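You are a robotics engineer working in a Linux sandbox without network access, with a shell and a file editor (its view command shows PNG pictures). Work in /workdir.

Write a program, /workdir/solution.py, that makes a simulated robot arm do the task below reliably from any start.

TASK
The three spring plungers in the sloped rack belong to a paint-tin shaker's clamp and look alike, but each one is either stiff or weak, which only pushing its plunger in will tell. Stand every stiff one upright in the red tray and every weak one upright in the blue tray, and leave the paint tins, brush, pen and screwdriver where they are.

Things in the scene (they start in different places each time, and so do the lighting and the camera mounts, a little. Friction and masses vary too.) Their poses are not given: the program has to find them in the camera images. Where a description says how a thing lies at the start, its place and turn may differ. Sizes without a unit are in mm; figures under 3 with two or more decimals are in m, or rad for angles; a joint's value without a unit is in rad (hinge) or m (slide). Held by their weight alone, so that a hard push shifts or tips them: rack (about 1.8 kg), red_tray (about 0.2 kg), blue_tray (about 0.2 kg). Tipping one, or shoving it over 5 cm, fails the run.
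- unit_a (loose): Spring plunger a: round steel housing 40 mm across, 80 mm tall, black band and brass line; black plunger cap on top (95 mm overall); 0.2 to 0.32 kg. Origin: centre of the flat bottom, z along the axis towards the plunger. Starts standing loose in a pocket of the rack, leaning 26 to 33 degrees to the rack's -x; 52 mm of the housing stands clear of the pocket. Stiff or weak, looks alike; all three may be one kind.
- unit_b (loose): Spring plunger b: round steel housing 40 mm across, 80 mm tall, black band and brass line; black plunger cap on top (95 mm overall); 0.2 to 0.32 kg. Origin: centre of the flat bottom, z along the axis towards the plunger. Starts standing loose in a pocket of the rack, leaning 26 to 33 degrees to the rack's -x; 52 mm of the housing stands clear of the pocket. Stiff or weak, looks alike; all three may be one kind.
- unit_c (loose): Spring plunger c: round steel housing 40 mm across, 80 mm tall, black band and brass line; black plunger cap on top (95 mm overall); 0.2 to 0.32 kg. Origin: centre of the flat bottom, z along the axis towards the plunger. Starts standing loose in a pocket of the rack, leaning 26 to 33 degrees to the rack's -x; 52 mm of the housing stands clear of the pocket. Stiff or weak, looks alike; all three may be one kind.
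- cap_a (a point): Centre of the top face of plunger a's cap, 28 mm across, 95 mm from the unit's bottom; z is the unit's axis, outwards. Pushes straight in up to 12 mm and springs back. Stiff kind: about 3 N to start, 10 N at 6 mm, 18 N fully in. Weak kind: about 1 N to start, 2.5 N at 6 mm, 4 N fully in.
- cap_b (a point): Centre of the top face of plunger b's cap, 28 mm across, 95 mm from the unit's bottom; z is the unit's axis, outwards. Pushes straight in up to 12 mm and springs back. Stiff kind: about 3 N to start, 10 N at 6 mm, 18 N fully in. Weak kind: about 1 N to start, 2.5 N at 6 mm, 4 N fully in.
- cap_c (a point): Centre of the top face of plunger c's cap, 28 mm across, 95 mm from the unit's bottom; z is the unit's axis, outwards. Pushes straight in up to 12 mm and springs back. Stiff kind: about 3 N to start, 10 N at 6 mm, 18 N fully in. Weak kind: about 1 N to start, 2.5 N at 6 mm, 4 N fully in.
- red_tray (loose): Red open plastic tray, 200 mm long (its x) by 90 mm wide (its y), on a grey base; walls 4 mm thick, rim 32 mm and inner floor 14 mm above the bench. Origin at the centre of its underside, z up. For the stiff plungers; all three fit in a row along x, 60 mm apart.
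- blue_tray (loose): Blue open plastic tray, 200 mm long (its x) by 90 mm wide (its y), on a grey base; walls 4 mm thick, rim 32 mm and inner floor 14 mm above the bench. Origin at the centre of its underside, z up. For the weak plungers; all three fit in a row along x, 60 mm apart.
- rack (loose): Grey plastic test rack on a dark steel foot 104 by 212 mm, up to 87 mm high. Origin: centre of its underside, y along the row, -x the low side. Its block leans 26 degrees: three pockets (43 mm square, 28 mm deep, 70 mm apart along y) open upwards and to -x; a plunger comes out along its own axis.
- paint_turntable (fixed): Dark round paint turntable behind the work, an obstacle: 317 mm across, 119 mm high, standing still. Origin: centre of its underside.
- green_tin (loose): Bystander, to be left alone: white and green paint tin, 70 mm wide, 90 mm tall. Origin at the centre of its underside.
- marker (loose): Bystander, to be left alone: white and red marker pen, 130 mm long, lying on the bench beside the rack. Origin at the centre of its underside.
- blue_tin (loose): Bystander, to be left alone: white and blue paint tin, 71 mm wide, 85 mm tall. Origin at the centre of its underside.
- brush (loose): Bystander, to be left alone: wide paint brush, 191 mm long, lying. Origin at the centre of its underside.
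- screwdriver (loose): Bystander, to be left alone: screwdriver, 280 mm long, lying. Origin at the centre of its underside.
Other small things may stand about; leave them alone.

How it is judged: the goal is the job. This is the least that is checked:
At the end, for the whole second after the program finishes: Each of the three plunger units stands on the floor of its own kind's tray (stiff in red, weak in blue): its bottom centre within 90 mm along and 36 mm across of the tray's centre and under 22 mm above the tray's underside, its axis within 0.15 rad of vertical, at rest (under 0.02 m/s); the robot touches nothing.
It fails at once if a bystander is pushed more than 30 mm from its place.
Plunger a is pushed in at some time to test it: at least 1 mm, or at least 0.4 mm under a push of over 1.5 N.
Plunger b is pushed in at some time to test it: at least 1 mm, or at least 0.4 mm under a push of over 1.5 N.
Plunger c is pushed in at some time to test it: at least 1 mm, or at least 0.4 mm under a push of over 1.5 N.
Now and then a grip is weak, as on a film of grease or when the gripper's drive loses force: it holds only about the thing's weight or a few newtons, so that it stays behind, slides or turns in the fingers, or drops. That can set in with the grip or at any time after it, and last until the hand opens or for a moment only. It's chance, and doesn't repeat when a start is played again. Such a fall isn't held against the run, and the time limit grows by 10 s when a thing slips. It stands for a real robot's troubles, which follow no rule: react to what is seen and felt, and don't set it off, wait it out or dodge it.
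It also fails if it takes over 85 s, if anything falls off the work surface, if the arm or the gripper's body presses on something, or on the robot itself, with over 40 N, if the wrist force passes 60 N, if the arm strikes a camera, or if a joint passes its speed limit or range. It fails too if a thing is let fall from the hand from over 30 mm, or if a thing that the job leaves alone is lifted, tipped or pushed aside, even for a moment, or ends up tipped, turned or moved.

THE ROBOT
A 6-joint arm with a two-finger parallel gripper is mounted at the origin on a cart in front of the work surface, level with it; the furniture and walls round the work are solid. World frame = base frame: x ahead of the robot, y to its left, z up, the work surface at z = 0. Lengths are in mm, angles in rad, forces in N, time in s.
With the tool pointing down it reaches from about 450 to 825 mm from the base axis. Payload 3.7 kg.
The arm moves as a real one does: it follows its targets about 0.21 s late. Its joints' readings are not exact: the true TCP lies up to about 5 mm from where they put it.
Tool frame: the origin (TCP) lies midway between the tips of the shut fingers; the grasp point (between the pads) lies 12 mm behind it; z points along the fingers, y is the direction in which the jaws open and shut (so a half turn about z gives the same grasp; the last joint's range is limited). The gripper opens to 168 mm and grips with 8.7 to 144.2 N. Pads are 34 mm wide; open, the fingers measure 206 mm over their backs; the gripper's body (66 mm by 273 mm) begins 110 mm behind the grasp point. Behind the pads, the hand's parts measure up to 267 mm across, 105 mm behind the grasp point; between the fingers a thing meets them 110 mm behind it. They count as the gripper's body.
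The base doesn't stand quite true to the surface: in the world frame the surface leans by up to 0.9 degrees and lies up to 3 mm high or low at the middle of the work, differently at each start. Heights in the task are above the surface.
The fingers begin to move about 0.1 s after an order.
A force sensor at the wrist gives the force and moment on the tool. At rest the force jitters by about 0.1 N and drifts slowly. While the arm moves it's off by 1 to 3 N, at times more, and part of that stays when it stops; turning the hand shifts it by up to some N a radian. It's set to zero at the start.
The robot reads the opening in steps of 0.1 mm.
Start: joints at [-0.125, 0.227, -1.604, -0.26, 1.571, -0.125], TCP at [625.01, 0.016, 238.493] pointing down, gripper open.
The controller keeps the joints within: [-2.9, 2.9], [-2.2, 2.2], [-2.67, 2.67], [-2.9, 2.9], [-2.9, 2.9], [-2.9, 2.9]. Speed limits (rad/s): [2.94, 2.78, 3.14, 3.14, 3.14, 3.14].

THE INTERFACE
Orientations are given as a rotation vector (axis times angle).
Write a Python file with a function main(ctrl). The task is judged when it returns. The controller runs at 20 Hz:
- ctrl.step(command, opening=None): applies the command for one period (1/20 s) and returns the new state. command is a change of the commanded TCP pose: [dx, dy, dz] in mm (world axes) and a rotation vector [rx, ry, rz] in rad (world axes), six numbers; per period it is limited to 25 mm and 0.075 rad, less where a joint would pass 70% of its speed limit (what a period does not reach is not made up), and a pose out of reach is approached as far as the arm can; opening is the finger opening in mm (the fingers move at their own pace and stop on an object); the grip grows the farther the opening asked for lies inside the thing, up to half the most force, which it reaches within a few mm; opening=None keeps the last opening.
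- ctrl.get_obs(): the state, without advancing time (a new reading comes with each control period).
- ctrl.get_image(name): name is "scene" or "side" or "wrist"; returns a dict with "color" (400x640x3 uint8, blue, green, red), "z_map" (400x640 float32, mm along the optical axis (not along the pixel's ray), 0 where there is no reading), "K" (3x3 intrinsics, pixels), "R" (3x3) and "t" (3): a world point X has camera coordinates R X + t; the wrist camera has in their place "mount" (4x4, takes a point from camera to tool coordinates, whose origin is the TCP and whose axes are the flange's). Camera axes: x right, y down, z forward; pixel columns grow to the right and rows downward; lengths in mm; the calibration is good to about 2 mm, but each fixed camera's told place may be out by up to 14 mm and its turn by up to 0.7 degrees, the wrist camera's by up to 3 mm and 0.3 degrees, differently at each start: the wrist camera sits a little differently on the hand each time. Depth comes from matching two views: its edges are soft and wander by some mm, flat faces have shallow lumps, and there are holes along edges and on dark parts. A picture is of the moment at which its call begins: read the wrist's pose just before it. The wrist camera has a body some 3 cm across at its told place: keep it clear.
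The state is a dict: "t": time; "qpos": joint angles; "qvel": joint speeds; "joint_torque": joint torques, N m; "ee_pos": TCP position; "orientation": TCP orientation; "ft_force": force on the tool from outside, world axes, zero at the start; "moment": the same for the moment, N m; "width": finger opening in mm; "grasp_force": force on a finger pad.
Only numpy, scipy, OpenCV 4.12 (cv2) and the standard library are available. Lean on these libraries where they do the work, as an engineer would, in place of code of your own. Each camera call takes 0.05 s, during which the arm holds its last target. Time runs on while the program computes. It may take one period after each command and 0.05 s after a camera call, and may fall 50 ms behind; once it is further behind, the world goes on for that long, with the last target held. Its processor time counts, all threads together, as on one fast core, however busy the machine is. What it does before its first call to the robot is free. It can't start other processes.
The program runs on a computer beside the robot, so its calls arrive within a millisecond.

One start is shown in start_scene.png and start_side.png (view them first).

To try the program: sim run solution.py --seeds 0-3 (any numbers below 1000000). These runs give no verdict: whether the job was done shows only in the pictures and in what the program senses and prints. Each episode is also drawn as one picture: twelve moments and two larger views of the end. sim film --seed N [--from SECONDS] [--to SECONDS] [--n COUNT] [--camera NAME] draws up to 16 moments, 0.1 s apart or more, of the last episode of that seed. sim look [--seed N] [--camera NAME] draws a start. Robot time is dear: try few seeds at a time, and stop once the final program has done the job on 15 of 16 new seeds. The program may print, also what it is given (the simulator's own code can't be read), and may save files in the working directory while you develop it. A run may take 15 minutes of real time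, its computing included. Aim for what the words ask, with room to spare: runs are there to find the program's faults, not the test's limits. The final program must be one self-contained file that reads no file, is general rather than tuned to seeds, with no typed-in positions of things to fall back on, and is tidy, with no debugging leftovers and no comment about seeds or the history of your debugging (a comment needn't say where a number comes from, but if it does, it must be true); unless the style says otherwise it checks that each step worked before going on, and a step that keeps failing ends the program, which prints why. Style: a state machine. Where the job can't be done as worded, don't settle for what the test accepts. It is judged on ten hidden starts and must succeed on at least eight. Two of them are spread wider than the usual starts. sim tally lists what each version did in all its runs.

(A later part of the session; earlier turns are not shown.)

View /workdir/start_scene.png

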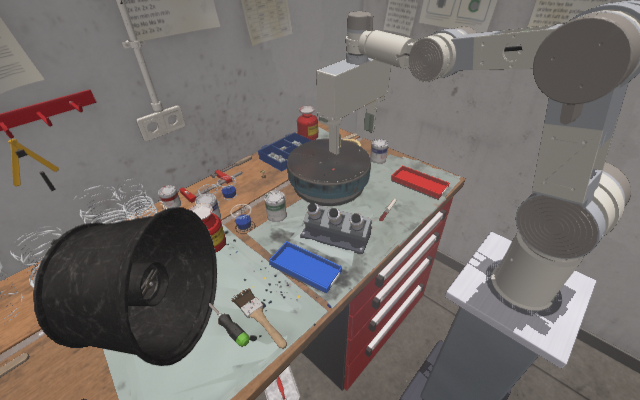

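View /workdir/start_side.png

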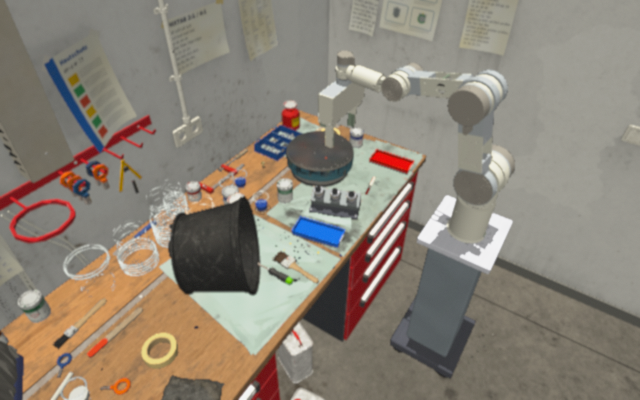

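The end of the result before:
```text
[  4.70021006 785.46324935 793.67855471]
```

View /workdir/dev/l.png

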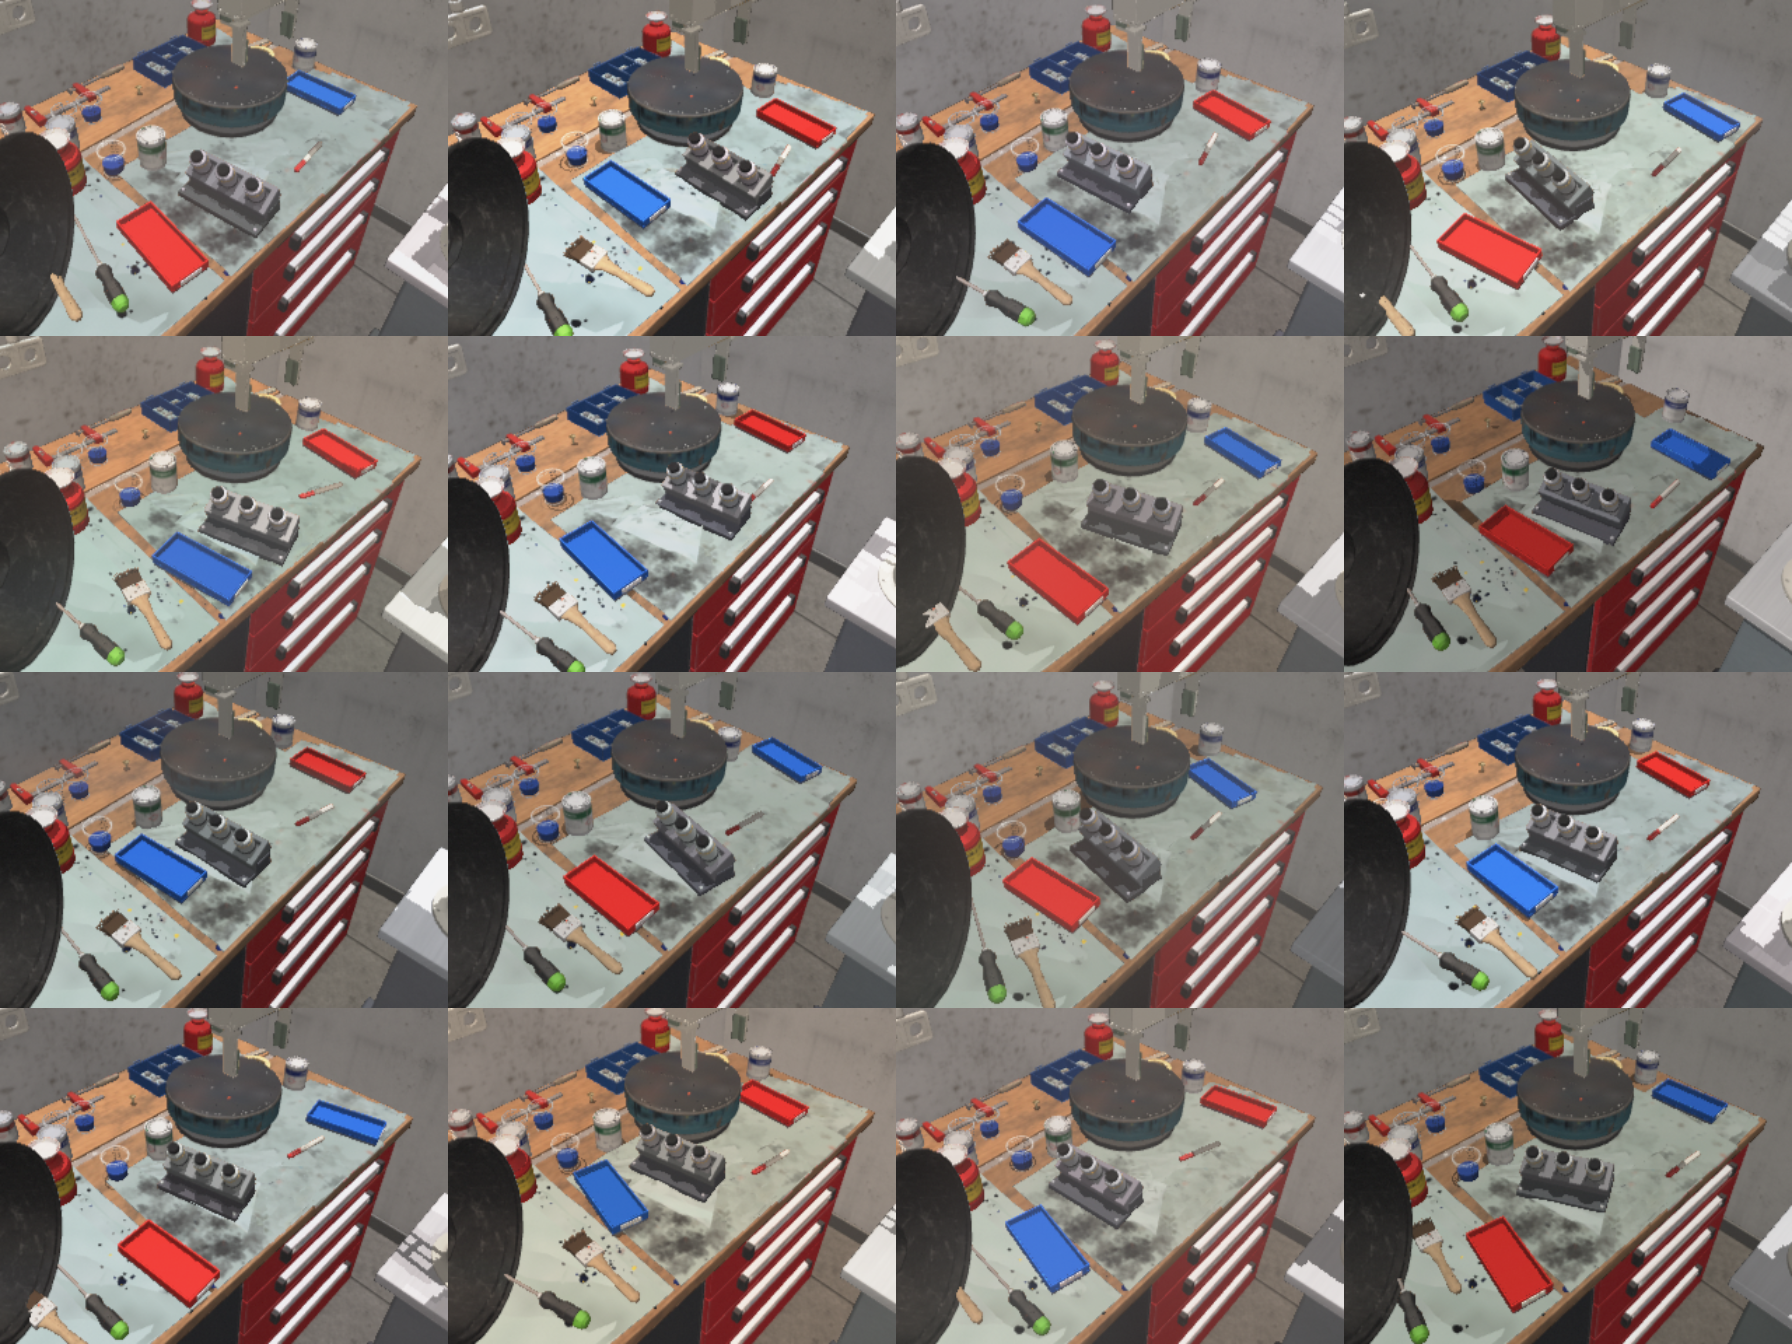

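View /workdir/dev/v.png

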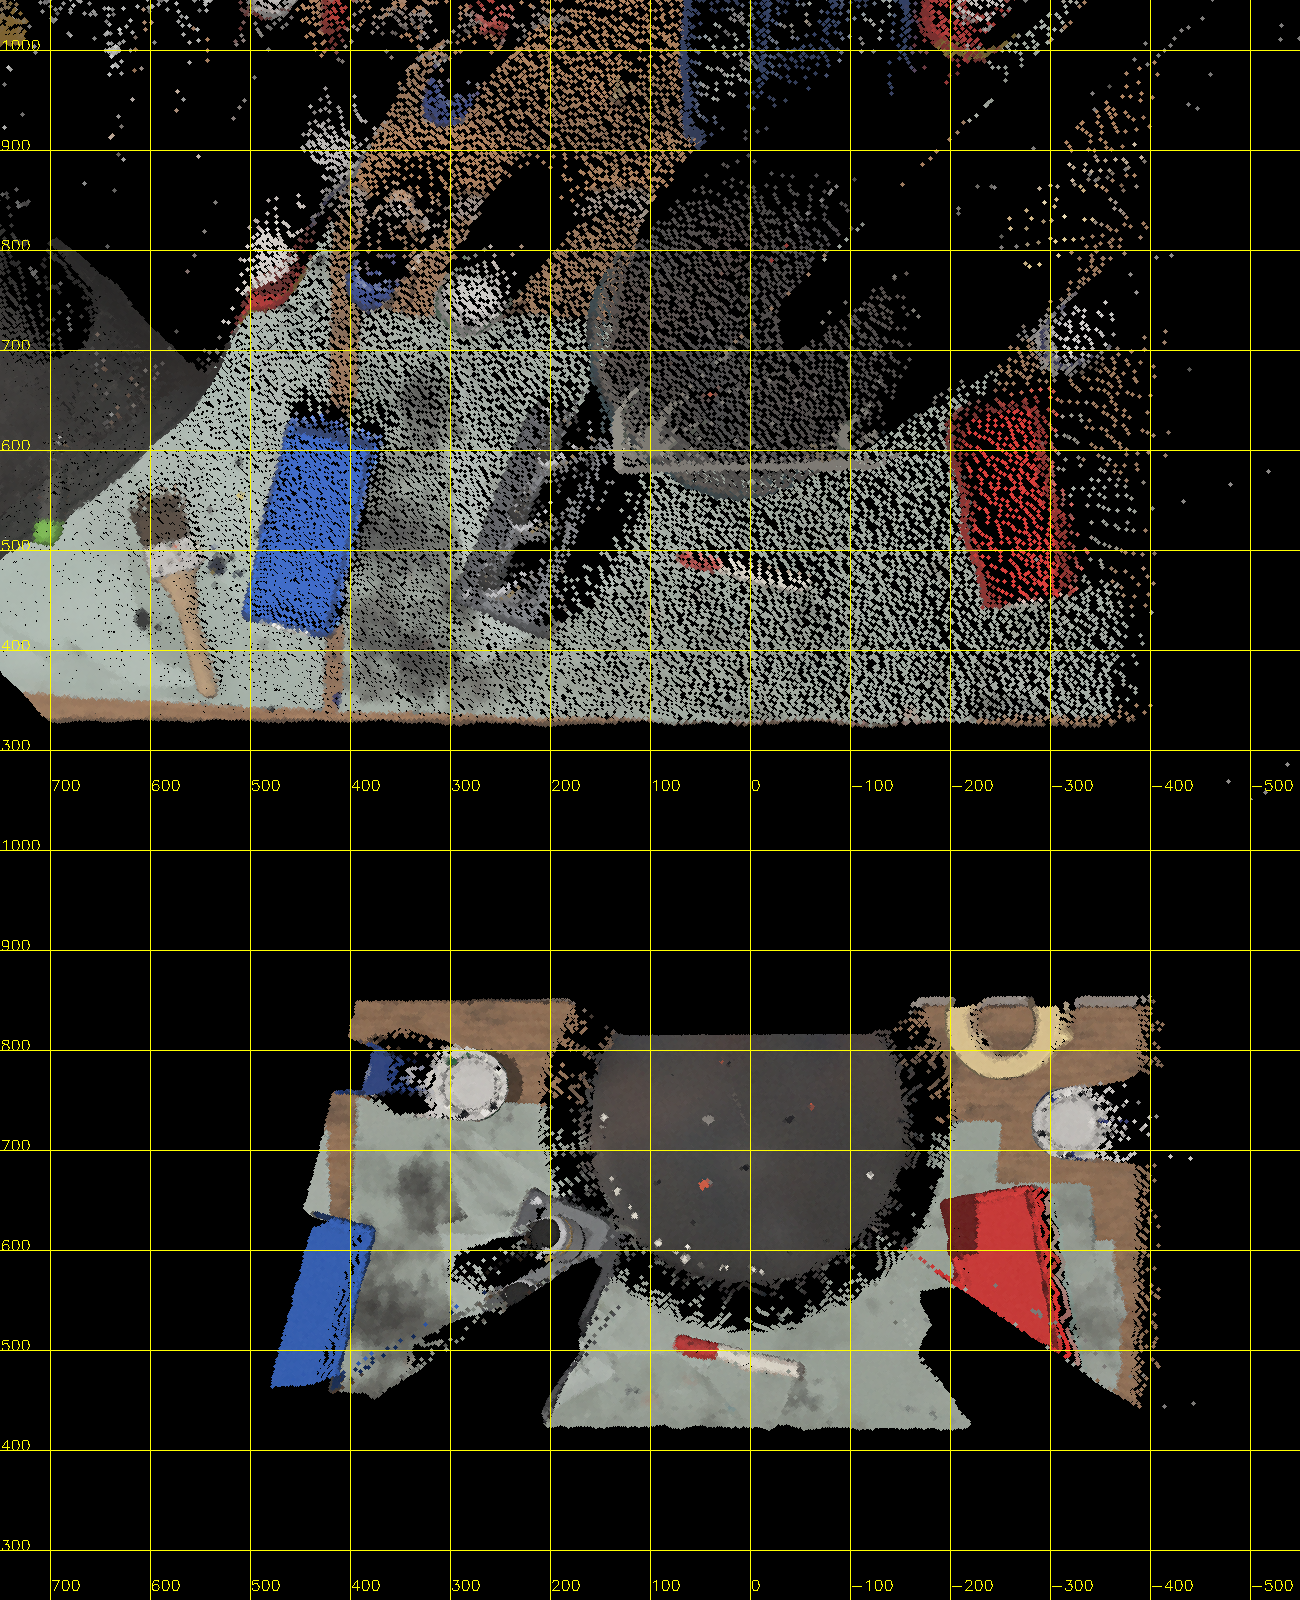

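```bash
cd /workdir; cat > dev/u.py <<'E'
import cv2,numpy as np,pickle
from scipy.spatial.transform import Rotation as Ro
def cloud(c,o=None):
    z=c['z_map'];K=c['K'];v,u=np.mgrid[:400,:640]
    P=np.dstack([(u-K[0,2])/K[0,0],(v-K[1,2])/K[1,1],np.ones(z.shape)])*z[...,None]
    if 'mount' in c:
        W=P@c['mount'][:3,:3].T+c['mount'][:3,3]
        if o is not None: W=W@Ro.from_rotvec(o['orientation']).as_matrix().T+o['ee_pos']
    else: W=(P-c['t'])@c['R']
    W[z<=0]=np.nan
    return W
E
python3 - <<'E'
import sys;sys.path.insert(0,'dev')
from u import *
import matplotlib;matplotlib.use('Agg');import matplotlib.pyplot as plt
d=pickle.load(open('dev/g_0.pkl','rb'))
f,a=plt.subplots(2,2,figsize=(18,14))
for k,n in enumerate(('scene','side')):
    W=cloud(d[n]).reshape(-1,3);W=W[(W[:,2]>-30)&(W[:,0]>200)&(W[:,0]<1000)&(abs(W[:,1]-200)<700)];W=W[np.argsort(W[:,2])]
    s=a[k,0].scatter(-W[:,1],W[:,0],c=W[:,2],s=4,cmap='turbo',vmax=600);plt.colorbar(s)
    W=W[W[:,2]<140]
    s=a[k,1].scatter(-W[:,1],W[:,0],c=W[:,2],s=14,cmap='turbo');plt.colorbar(s);a[k,1].axis([-550,50,350,850])
plt.tight_layout();plt.savefig('dev/v.png',dpi=90)
E
```

View /workdir/dev/v.png

```text
Traceback (most recent call last):
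  File "<stdin>", line 3, in <module>
ModuleNotFoundError: No module named 'matplotlib'
```

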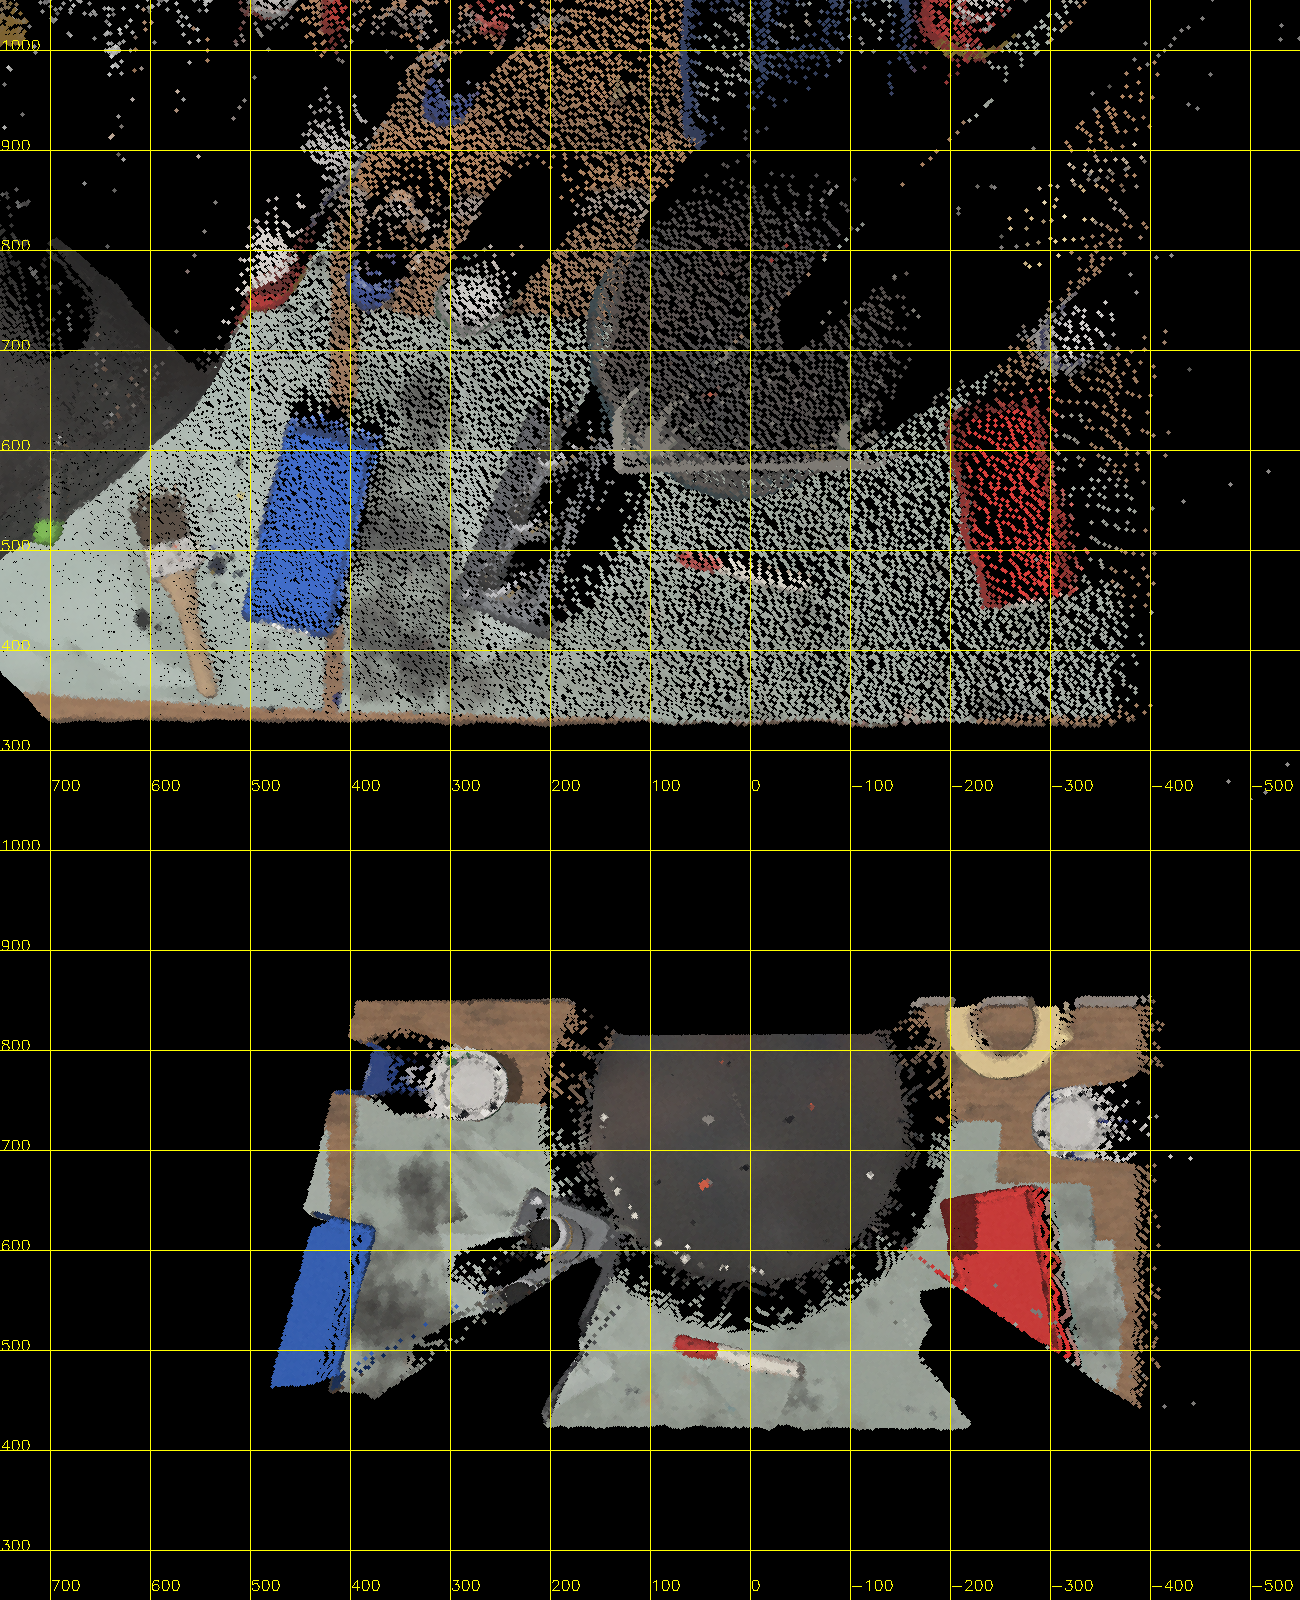

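```bash
cd /workdir; cat >> dev/u.py <<'E'
def top(W,xr,yr,zr,s=1.0,r=1,col=None):
    W=W.reshape(-1,3);m=(W[:,0]>xr[0])&(W[:,0]<xr[1])&(W[:,1]>yr[0])&(W[:,1]<yr[1])&(W[:,2]>zr[0])&(W[:,2]<zr[1]);W=W[m]
    C=cv2.applyColorMap(((W[:,2]-zr[0])/(zr[1]-zr[0])*255).astype('u1'),cv2.COLORMAP_TURBO)[:,0] if col is None else col.reshape(-1,3)[m]
    I=np.zeros((int((xr[1]-xr[0])*s),int((yr[1]-yr[0])*s),3),'u1')
    for i in np.argsort(W[:,2]): cv2.circle(I,(int((yr[1]-W[i,1])*s),int((xr[1]-W[i,0])*s)),r,C[i].tolist(),-1)
    for x in range(-2000,2000,100):
        cv2.line(I,(0,int((xr[1]-x)*s)),(8,int((xr[1]-x)*s)),(255,255,255));cv2.putText(I,str(x),(0,int((xr[1]-x)*s)),0,.4,(255,255,255))
        cv2.line(I,(int((yr[1]-x)*s),0),(int((yr[1]-x)*s),8),(255,255,255));cv2.putText(I,str(x),(int((yr[1]-x)*s),20),0,.4,(255,255,255))
    return I
def grid(L,n):
    h=max(i.shape[0] for i in L);w=max(i.shape[1] for i in L)
    L=[np.pad(i,((0,h-i.shape[0]),(0,w-i.shape[1]),(0,0))) for i in L]
    while len(L)%n:L.append(L[0]*0)
    return np.vstack([np.hstack(L[i:i+n]) for i in range(0,len(L),n)])
E
python3 - <<'E'
import sys;sys.path.insert(0,'dev')
from u import *
d=pickle.load(open('dev/g_0.pkl','rb'))
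L=[]
for k,n in enumerate(('scene','side')):
    W=cloud(d[n])
    L+=[top(W,(200,1000),(-450,1000),(-30,600),.6),top(W,(380,800),(-50,550),(-10,130),1.4,2)]
    m=(W[...,1]>500)&(W[...,1]<900)&(W[...,0]<900)&(W[...,0]>200)&(W[...,2]>130)&(W[...,2]<700)
    print(np.percentile(W[m],[0.5,5,50,95,99.5],axis=0))
cv2.imwrite('dev/v.png',grid(L,2))
E
```

View /workdir/dev/v.png

```text
[[473.18227128 541.09299151 131.96778128]
 [513.94797856 578.01243441 145.77536685]
 [634.10964687 786.92663333 258.14820145]
 [756.69772897 879.49865618 326.23291262]
 [799.11962618 897.57918193 345.8861865 ]]
[[479.24750477 557.10183859 132.70333042]
 [509.32263676 664.59003119 150.92932308]
 [619.17784719 820.92395885 247.26259444]
 [738.97164119 888.06611724 298.75358308]
 [793.82117624 898.71534066 315.15959371]]
```

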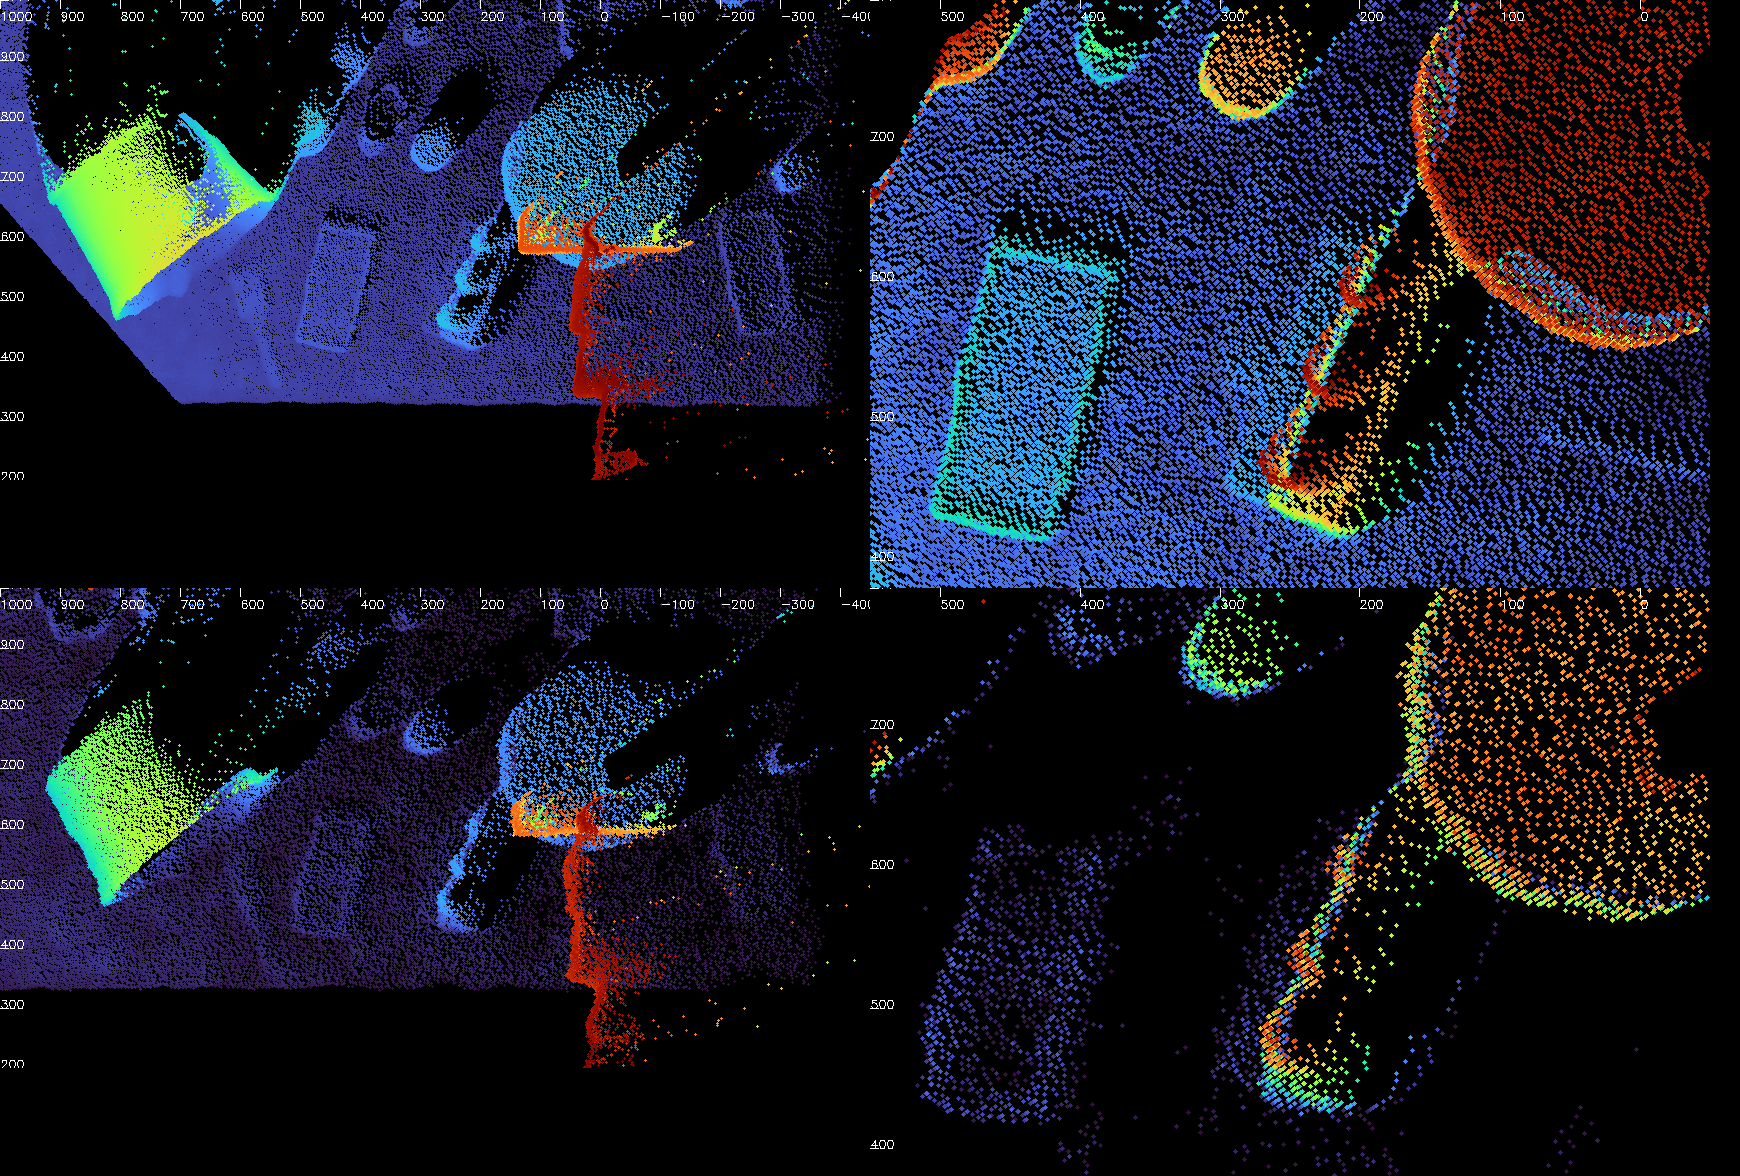

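```bash
cd /workdir; cat > dev/ex1.py <<'E'
import pickle,numpy as np
from scipy.spatial.transform import Rotation as Ro
def main(ctrl):
    o=ctrl.get_obs(); S={'p':o['ee_pos'].copy(),'R':Ro.from_rotvec(o['orientation'])}; log=[];ims=[]
    def step(d,op=None):
        o=ctrl.step(d,op); o['cp']=S['p'].copy(); o['cr']=S['R'].as_rotvec(); log.append(o)
    def go(p,R,T,op=None,w=10):
        p0,R0=S['p'],S['R'];rv=(R*R0.inv()).as_rotvec();n=int(T*20)
        for i in range(1,n+1):
            s=.5-.5*np.cos(np.pi*i/n);pn=p0+s*(np.array(p)-p0);Rn=Ro.from_rotvec(rv*s)*R0
            d=np.r_[pn-S['p'],(Rn*S['R'].inv()).as_rotvec()];S['p'],S['R']=pn,Rn;step(d,op)
        for i in range(w): step(np.zeros(6),op)
    def snap():
        o=ctrl.get_obs();ims.append((o,ctrl.get_image('wrist'),ctrl.get_image('scene')))
    D=Ro.from_rotvec([np.pi,0,0])
    snap()
    go([520,200,240],D,1.2);snap()
    yaw=np.radians(-24);R=Ro.from_euler('z',yaw)*Ro.from_euler('x',-np.radians(28))*D
    ax=-R.as_matrix()[:,2];c=np.array([545,228,112.])
    go(c+ax*100,R,1.2);snap()
    go(c+ax*50,R,.6);snap()
    go(c+ax*50,R,.1,70,25);snap()
    go(c+ax*50,R,.1,0,25);snap()
    go([520,400,200],D,1.2,168);snap()
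    go([520,-250,220],D,2.2);snap()
    go([480,-100,260],Ro.from_euler('zy',[.8,.6])*D,1.8);
    go([560,0,300],Ro.from_euler('zyx',[-.8,-.6,.3])*D,2.5);
    go([400,0,250],D,2);snap()
    pickle.dump((log,ims),open('/workdir/dev/ex1.pkl','wb'))
E
sim run dev/ex1.py --seeds 0; python3 - <<'E'
import sys;sys.path.insert(0,'dev')
from u import *
log,ims=pickle.load(open('dev/ex1.pkl','rb'))
np.set_printoptions(precision=2,suppress=True,linewidth=200)
for o in log[::3]: print(round(o['t'],2),o['ee_pos'],o['ee_pos']-o['cp'],o['ft_force'],o['width'],round(o['grasp_force'],1))
cv2.imwrite('dev/v.png',grid([i[1]['color'] for i in ims],3))
E
```

View /workdir/dev/v.png

```text
seed 0: ran (21.6 s)
  peaks (forces smoothed over 0.04 s; joint_speed as a share of its limit): {'wrist_N': 1.8, 'joint_speed': 0.44}
seed 0 drawn, picture: /workdir/pics/film_2_0.png
1 run
0.15 [624.57   0.08 237.97] [ 0.45 -0.85 -0.  ] [-0.03  0.06 -0.03] 168.046 0.0
0.3 [624.19   0.73 238.2 ] [  6.63 -12.74   0.1 ] [ 0.28 -0.99  0.32] 168.046 0.0
0.45 [619.2    9.88 237.8 ] [ 15.09 -29.31  -0.56] [ 0.95 -1.37  0.36] 168.046 0.0
0.6 [608.13  32.13 238.57] [ 22.31 -42.03  -0.15] [-0.31 -1.19 -0.08] 168.046 0.0
0.75 [592.01  64.32 239.77] [ 26.55 -48.77   0.65] [-1.46 -1.54  0.79] 168.046 0.0
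0.9 [572.91 101.54 240.63] [ 26.77 -48.48   1.14] [-0.73 -0.75 -0.35] 168.046 0.0
1.05 [553.58 138.68 241.3 ] [ 22.77 -40.66   1.51] [-0.37  0.83  0.37] 168.046 0.0
1.2 [536.89 170.13 241.66] [ 15.11 -26.46   1.69] [ 0.18  1.95 -0.36] 168.046 0.0
1.35 [525.76 190.86 241.65] [ 5.76 -9.14  1.65] [-1.23  2.14 -0.83] 168.046 0.0
1.5 [521.68 197.98 240.8 ] [ 1.68 -2.02  0.8 ] [-0.32  0.96 -0.14] 168.046 0.0
1.65 [521.03 198.66 240.31] [ 1.03 -1.34  0.31] [0.06 0.21 0.03] 168.046 0.0
1.8 [520.8  199.02 240.29] [ 0.8  -0.98  0.29] [-0.    0.13 -0.17] 168.046 0.0
2.05 [520.55 199.66 240.49] [-1.13 -3.04  2.  ] [ 0.06 -0.24 -0.15] 168.046 0.0
2.2 [522.02 201.21 240.45] [-4.43 -9.17  6.27] [-1.11 -1.24  0.54] 168.046 0.0
2.35 [525.96 207.39 237.17] [ -7.65 -14.49   9.43] [-0.36 -0.84 -0.16] 168.046 0.0
2.5 [532.02 217.71 231.47] [-10.03 -17.74  11.32] [-0.81 -0.71 -0.17] 168.046 0.0
2.65 [539.8  230.89 224.27] [-10.68 -18.12  11.72] [ 0.23 -0.28  0.13] 168.046 0.0
2.8 [548.15 244.85 216.35] [ -9.49 -15.66  10.24] [ 0.99  0.21 -1.38] 168.046 0.0
2.95 [555.67 257.32 208.67] [ -6.74 -10.87   6.87] [ 1.11  0.6  -0.16] 168.046 0.0
3.1 [561.   266.28 202.16] [-3.1  -4.61  1.86] [ 1.37  1.42 -0.64] 168.046 0.0
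3.25 [563.3  270.47 198.22] [-0.8  -0.41 -2.08] [ 0.78  0.22 -1.15] 168.046 0.0
3.4 [563.99 270.89 199.68] [-0.11  0.01 -0.62] [ 0.11 -0.56 -0.58] 168.046 0.0
3.55 [564.56 270.88 201.82] [ 0.47 -0.01  1.53] [ 0.33 -0.37 -0.6 ] 168.046 0.0
3.8 [564.53 270.8  201.33] [1.08 1.35 3.99] [ 0.31 -0.36 -0.85] 168.046 0.0
3.95 [564.29 270.26 198.06] [ 3.73  7.32 14.12] [0.61 0.68 0.15] 168.046 0.0
4.1 [561.66 265.24 187.06] [ 4.73 10.43 19.88] [ 0.66 -0.42 -0.14] 168.046 0.0
4.25 [558.39 257.84 172.91] [ 3.68  8.03 16.02] [ 0.37 -1.11 -0.34] 168.046 0.0
4.4 [555.45 251.88 161.61] [0.9  2.44 5.47] [-0.54 -0.58 -1.55] 168.046 0.0
4.55 [555.11 250.1  157.91] [0.56 0.65 1.76] [ 0.55 -0.16 -0.81] 168.046 0.0
4.7 [555.14 249.82 157.02] [0.6  0.38 0.88] [ 0.16 -0.34 -0.52] 168.046 0.0
4.95 [555.05 249.53 156.73] [0.5  0.09 0.59] [ 0.31 -0.21 -0.57] 168.046 0.0
5.1 [555.03 249.45 156.71] [0.48 0.   0.57] [ 0.22 -0.36 -0.7 ] 158.41 0.0
5.25 [555.01 249.41 156.69] [ 0.46 -0.04  0.54] [ 0.17 -0.53 -0.58] 135.78 0.0
5.4 [555.   249.4  156.68] [ 0.45 -0.05  0.54] [ 0.21 -0.26 -0.69] 112.41999999999999 0.0
5.55 [555.   249.39 156.68] [ 0.45 -0.06  0.54] [ 0.28 -0.4  -0.43] 89.06 0.0
5.7 [554.99 249.39 156.68] [ 0.44 -0.06  0.53] [ 0.14 -0.22 -0.55] 71.53999999999999 0.0
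5.85 [554.99 249.39 156.68] [ 0.44 -0.06  0.53] [ 0.24 -0.34 -0.54] 70.08 0.0
6.0 [554.99 249.39 156.68] [ 0.44 -0.06  0.53] [ 0.36 -0.3  -0.46] 70.08 0.0
6.15 [554.99 249.38 156.68] [ 0.44 -0.06  0.53] [ 0.33 -0.36 -0.59] 70.08 0.0
6.4 [554.99 249.38 156.67] [ 0.44 -0.06  0.53] [ 0.19 -0.36 -0.57] 70.08 0.0
6.55 [554.99 249.39 156.68] [ 0.44 -0.06  0.53] [ 0.26 -0.39 -0.56] 60.443999999999996 0.0
6.7 [554.99 249.38 156.68] [ 0.44 -0.06  0.53] [ 0.23 -0.35 -0.56] 37.814 0.0
6.85 [554.99 249.38 156.68] [ 0.44 -0.06  0.53] [ 0.33 -0.38 -0.49] 14.454 0.0
7.0 [554.99 249.38 156.68] [ 0.44 -0.06  0.53] [ 0.22 -0.16 -0.5 ] 0.876 0.0
7.15 [554.99 249.39 156.68] [ 0.44 -0.06  0.53] [ 0.18 -0.31 -0.62] 0.438 0.0
7.3 [554.99 249.38 156.68] [ 0.44 -0.06  0.53] [ 0.25 -0.27 -0.54] 0.438 0.0
7.45 [554.99 249.38 156.67] [ 0.44 -0.06  0.53] [ 0.31 -0.34 -0.47] 0.438 0.0
7.6 [554.99 249.38 156.68] [ 0.44 -0.06  0.53] [ 0.22 -0.34 -0.5 ] 0.438 0.0
7.85 [554.99 249.38 156.68] [ 0.59 -0.7   0.34] [ 0.21 -0.34 -0.6 ] 0.438 0.0
8.0 [555.24 249.65 156.72] [ 3.01 -9.88 -2.36] [ 0.49 -0.88 -0.69] 10.074 0.0
8.15 [553.66 256.45 158.  ] [  5.87 -22.45  -6.72] [ 0.04 -1.55 -1.36] 32.70399999999999 0.0
8.3 [549.98 273.06 163.15] [  8.24 -32.17  -9.25] [ 1.25 -1.07 -0.67] 56.064 0.0
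8.45 [544.72 296.83 170.54] [  9.7  -37.71 -10.4 ] [-0.96 -0.66 -0.13] 79.42399999999999 0.0
8.6 [538.4  324.66 179.1 ] [  9.76 -37.7   -9.94] [ 0.42 -0.77 -0.79] 102.92999999999999 0.0
8.75 [531.94 352.34 187.55] [  8.37 -32.1   -7.92] [1.02 0.53 0.64] 126.28999999999999 0.0
8.9 [526.34 375.66 194.58] [  5.75 -21.78  -4.67] [-0.31 -0.4   0.01] 149.65 0.0
9.05 [522.5  391.13 199.17] [ 2.5  -8.87 -0.83] [-1.16 -0.14  0.66] 166.58599999999998 0.0
9.2 [521.04 397.49 200.43] [ 1.04 -2.51  0.43] [-0.12 -0.14  0.02] 167.9 0.0
9.35 [520.75 399.08 200.21] [ 0.75 -0.92  0.21] [ 0.14  0.04 -0.05] 168.046 0.0
9.5 [520.62 399.58 200.17] [ 0.62 -0.42  0.17] [-0.13  0.01 -0.13] 168.046 0.0
9.75 [520.36 399.76 200.41] [0.36 7.18 0.18] [ 0.15 -0.03  0.09] 168.046 0.0
9.9 [519.45 394.83 199.85] [-0.55 24.2  -1.05] [-0.8   1.96 -0.47] 168.046 0.0
10.05 [519.77 376.57 200.49] [-0.23 41.4  -1.51] [-0.17  2.47 -0.5 ] 168.046 0.0
10.2 [520.41 345.51 202.12] [ 0.41 57.68 -1.33] [-0.47  2.4  -0.65] 168.046 0.0
10.35 [520.89 302.45 203.88] [ 0.89 71.7  -1.33] [-0.02 -0.04 -0.93] 168.046 0.0
10.5 [521.5  248.96 206.08] [ 1.5  82.4  -1.11] [0.36 0.25 1.25] 168.046 0.0
10.65 [522.26 187.52 208.56] [ 2.26 89.34 -0.72] [ 0.65 -0.5   0.92] 168.046 0.0
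10.8 [523.19 120.93 211.31] [ 3.19 92.18 -0.11] [-1.74 -1.83  0.6 ] 168.046 0.0
10.95 [523.45  52.14 213.59] [ 3.45 90.72  0.1 ] [ 1.38 -1.15 -0.08] 168.046 0.0
11.1 [522.96 -15.56 215.19] [ 2.96 85.15 -0.21] [ 0.19 -1.82 -1.13] 168.046 0.0
11.25 [522.11 -79.05 217.09] [ 2.11 75.76  0.02] [0.15 0.16 0.67] 168.046 0.0
11.4 [ 521.44 -135.64  218.6 ] [ 1.44 62.76  0.19] [ 0.12 -1.65 -0.84] 168.046 0.0
11.55 [ 520.64 -182.61  219.53] [ 0.64 46.9   0.16] [-0.49 -1.39 -0.3 ] 168.046 0.0
11.7 [ 519.93 -217.89  220.16] [-0.07 28.8   0.26] [-0.58 -2.08  0.57] 168.046 0.0
11.85 [ 519.85 -239.33  220.42] [-0.15 10.67  0.42] [-0.47 -2.03  0.54] 168.046 0.0
12.0 [ 520.27 -246.92  220.36] [0.27 3.08 0.36] [ 0.07 -0.8  -0.44] 168.046 0.0
12.15 [ 520.77 -248.37  220.96] [0.77 1.63 0.96] [0.19 0.03 0.02] 168.046 0.0
12.3 [ 520.78 -249.08  220.96] [0.78 0.92 0.96] [-0.23  0.28 -0.18] 168.046 0.0
12.55 [ 520.45 -249.64  220.58] [ 1.13 -2.2  -0.1 ] [0.02 0.39 0.11] 168.046 0.0
12.7 [ 519.42 -248.22  220.96] [ 2.1  -8.27 -1.72] [-0.46 -0.86 -0.15] 168.046 0.0
12.85 [ 517.9  -242.26  222.67] [  3.76 -14.22  -3.18] [-0.77 -0.31  0.03] 168.046 0.0
13.0 [ 515.39 -231.91  225.51] [  5.39 -19.41  -4.49] [-0.19 -1.17  0.09] 168.046 0.0
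13.15 [ 511.91 -217.85  229.39] [  6.73 -23.44  -5.43] [ 0.29 -0.81 -0.1 ] 168.046 0.0
13.3 [ 507.66 -200.83  233.97] [  7.66 -25.83  -6.03] [ 0.57 -0.31 -0.52] 168.046 0.0
13.45 [ 502.89 -182.    238.93] [  8.07 -26.41  -6.25] [-0.6   0.84  1.56] 168.046 0.0
13.6 [ 497.9  -162.63  243.94] [  7.9  -25.13  -6.06] [-0.74  0.31 -0.82] 168.046 0.0
13.75 [ 493.04 -144.08  248.67] [  7.18 -22.12  -5.48] [-0.89  0.52  0.63] 168.046 0.0
13.9 [ 488.67 -127.65  252.81] [  5.99 -17.6   -4.51] [-1.41 -0.53  0.51] 168.046 0.0
14.05 [ 485.11 -114.45  256.1 ] [  4.43 -11.89  -3.22] [-1.09  0.86  0.42] 168.046 0.0
14.2 [ 482.65 -105.39  258.32] [ 2.65 -5.39 -1.68] [-0.77  0.68  0.4 ] 168.046 0.0
14.35 [ 481.2  -101.32  259.55] [ 1.2  -1.32 -0.45] [-0.7   0.29  0.22] 168.046 0.0
14.5 [ 480.53 -100.68  260.63] [ 0.53 -0.68  0.63] [-0.86  0.    0.59] 168.046 0.0
14.65 [ 480.37 -100.54  260.93] [ 0.37 -0.54  0.93] [-1.02 -0.34  0.42] 168.046 0.0
14.8 [ 480.36 -100.3   260.7 ] [ 0.05 -0.69  0.54] [-0.99 -0.2   0.36] 168.046 0.0
14.95 [480.56 -99.51 260.56] [-1.4  -1.95 -0.42] [-1.41 -0.01 -0.26] 168.046 0.0
15.1 [482.29 -97.38 260.83] [-2.66 -3.57 -1.65] [-1.01  0.63  0.58] 168.046 0.0
15.25 [484.68 -94.53 262.24] [-4.5  -6.01 -2.35] [-0.61  0.34  0.13] 168.046 0.0
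15.4 [488.37 -90.07 264.17] [-6.13 -8.2  -3.08] [-0.56 -0.3   0.91] 168.046 0.0
15.55 [493.28 -84.03 266.39] [-7.45 -9.94 -3.97] [-0.64 -0.9  -0.04] 168.046 0.0
15.7 [499.23 -76.85 269.23] [ -8.41 -11.4   -4.59] [-0.16 -0.2   0.51] 168.046 0.0
15.85 [506.04 -68.8  272.64] [ -8.95 -12.53  -4.85] [ 0.28 -0.09  0.2 ] 168.046 0.0
16.0 [513.47 -60.18 276.46] [ -9.05 -13.32  -4.79] [-0.23 -0.3   1.34] 168.046 0.0
16.15 [521.23 -51.29 280.54] [ -8.72 -13.73  -4.44] [ 0.81 -0.29 -0.07] 168.046 0.0
16.3 [529.01 -42.44 284.65] [ -8.02 -13.72  -3.87] [ 0.32 -1.28  0.43] 168.046 0.0
16.45 [536.48 -33.84 288.59] [ -7.03 -13.23  -3.16] [-1.09 -1.17  0.81] 168.046 0.0
16.6 [543.25 -26.23 292.17] [ -5.91 -12.68  -2.41] [-0.31 -0.94  0.69] 168.046 0.0
16.75 [549.04 -19.08 295.11] [ -4.74 -11.29  -1.78] [-0.04 -0.26  0.96] 168.046 0.0
16.9 [553.75 -11.95 297.53] [-3.44 -8.44 -1.06] [ 1.49 -0.2   0.51] 168.046 0.0
17.05 [557.03  -6.57 299.73] [-2.26 -5.69  0.08] [ 0.73 -0.75  1.22] 168.046 0.0
17.2 [559.04  -2.78 300.52] [-0.96 -2.78  0.52] [ 0.66 -0.59  0.42] 168.046 0.0
17.35 [559.94  -0.96 300.85] [-0.06 -0.96  0.85] [ 0.43 -0.48  0.32] 168.046 0.0
17.5 [560.42  -0.74 301.4 ] [ 0.42 -0.74  1.4 ] [ 0.44 -0.79  0.74] 168.046 0.0
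17.65 [560.51  -0.52 301.23] [ 0.51 -0.52  1.23] [ 0.47 -0.77  0.4 ] 168.046 0.0
17.8 [560.48  -0.28 300.86] [ 1.46 -0.28  1.17] [ 0.52 -0.59  0.55] 168.046 0.0
17.95 [559.15   0.03 298.58] [5.24 0.03 0.49] [0.63 0.21 0.87] 168.046 0.0
18.1 [554.98   0.44 296.63] [10.25  0.44  1.41] [ 0.33 -0.79  0.8 ] 168.046 0.0
18.25 [547.43   0.45 294.74] [15.48  0.45  3.5 ] [-0.06 -1.13  0.18] 168.046 0.0
18.4 [536.3  -0.3 291.6] [19.98 -0.3   5.25] [ 0.82 -0.2   0.99] 168.046 0.0
18.55 [522.1   -0.54 287.55] [23.43 -0.54  6.72] [-0.17 -0.4   1.41] 168.046 0.0
18.7 [505.51  -0.56 282.61] [25.51 -0.56  7.61] [ 1.18 -0.74  0.42] 168.046 0.0
18.85 [487.37  -0.44 276.99] [26.05 -0.44  7.83] [0.01 0.76 0.08] 168.046 0.0
19.0 [468.75  -0.21 271.15] [25.07 -0.21  7.5 ] [ 0.05 -1.31  0.12] 168.046 0.0
19.15 [450.72   0.04 265.49] [22.68  0.04  6.73] [-0.48 -1.03  0.78] 168.046 0.0
19.3 [434.36   0.25 260.42] [19.08  0.25  5.64] [-0.87  0.01  0.3 ] 168.046 0.0
19.45 [420.59   0.4  256.2 ] [14.5  0.4  4.3] [-0.66  0.87  0.16] 168.046 0.0
19.6 [410.27   0.38 253.2 ] [9.28 0.38 2.9 ] [ 0.27  0.59 -0.58] 168.046 0.0
19.75 [403.91   0.29 251.41] [3.91 0.29 1.41] [-0.65  0.13  0.05] 168.046 0.0
19.9 [401.36   0.04 250.71] [1.36 0.04 0.71] [-0.59  0.06 -0.02] 168.046 0.0
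20.05 [400.65  -0.28 250.49] [ 0.65 -0.28  0.49] [-0.14  0.04 -0.13] 168.046 0.0
20.2 [400.49  -0.28 250.48] [ 0.49 -0.28  0.48] [0.01 0.1  0.18] 168.046 0.0
```

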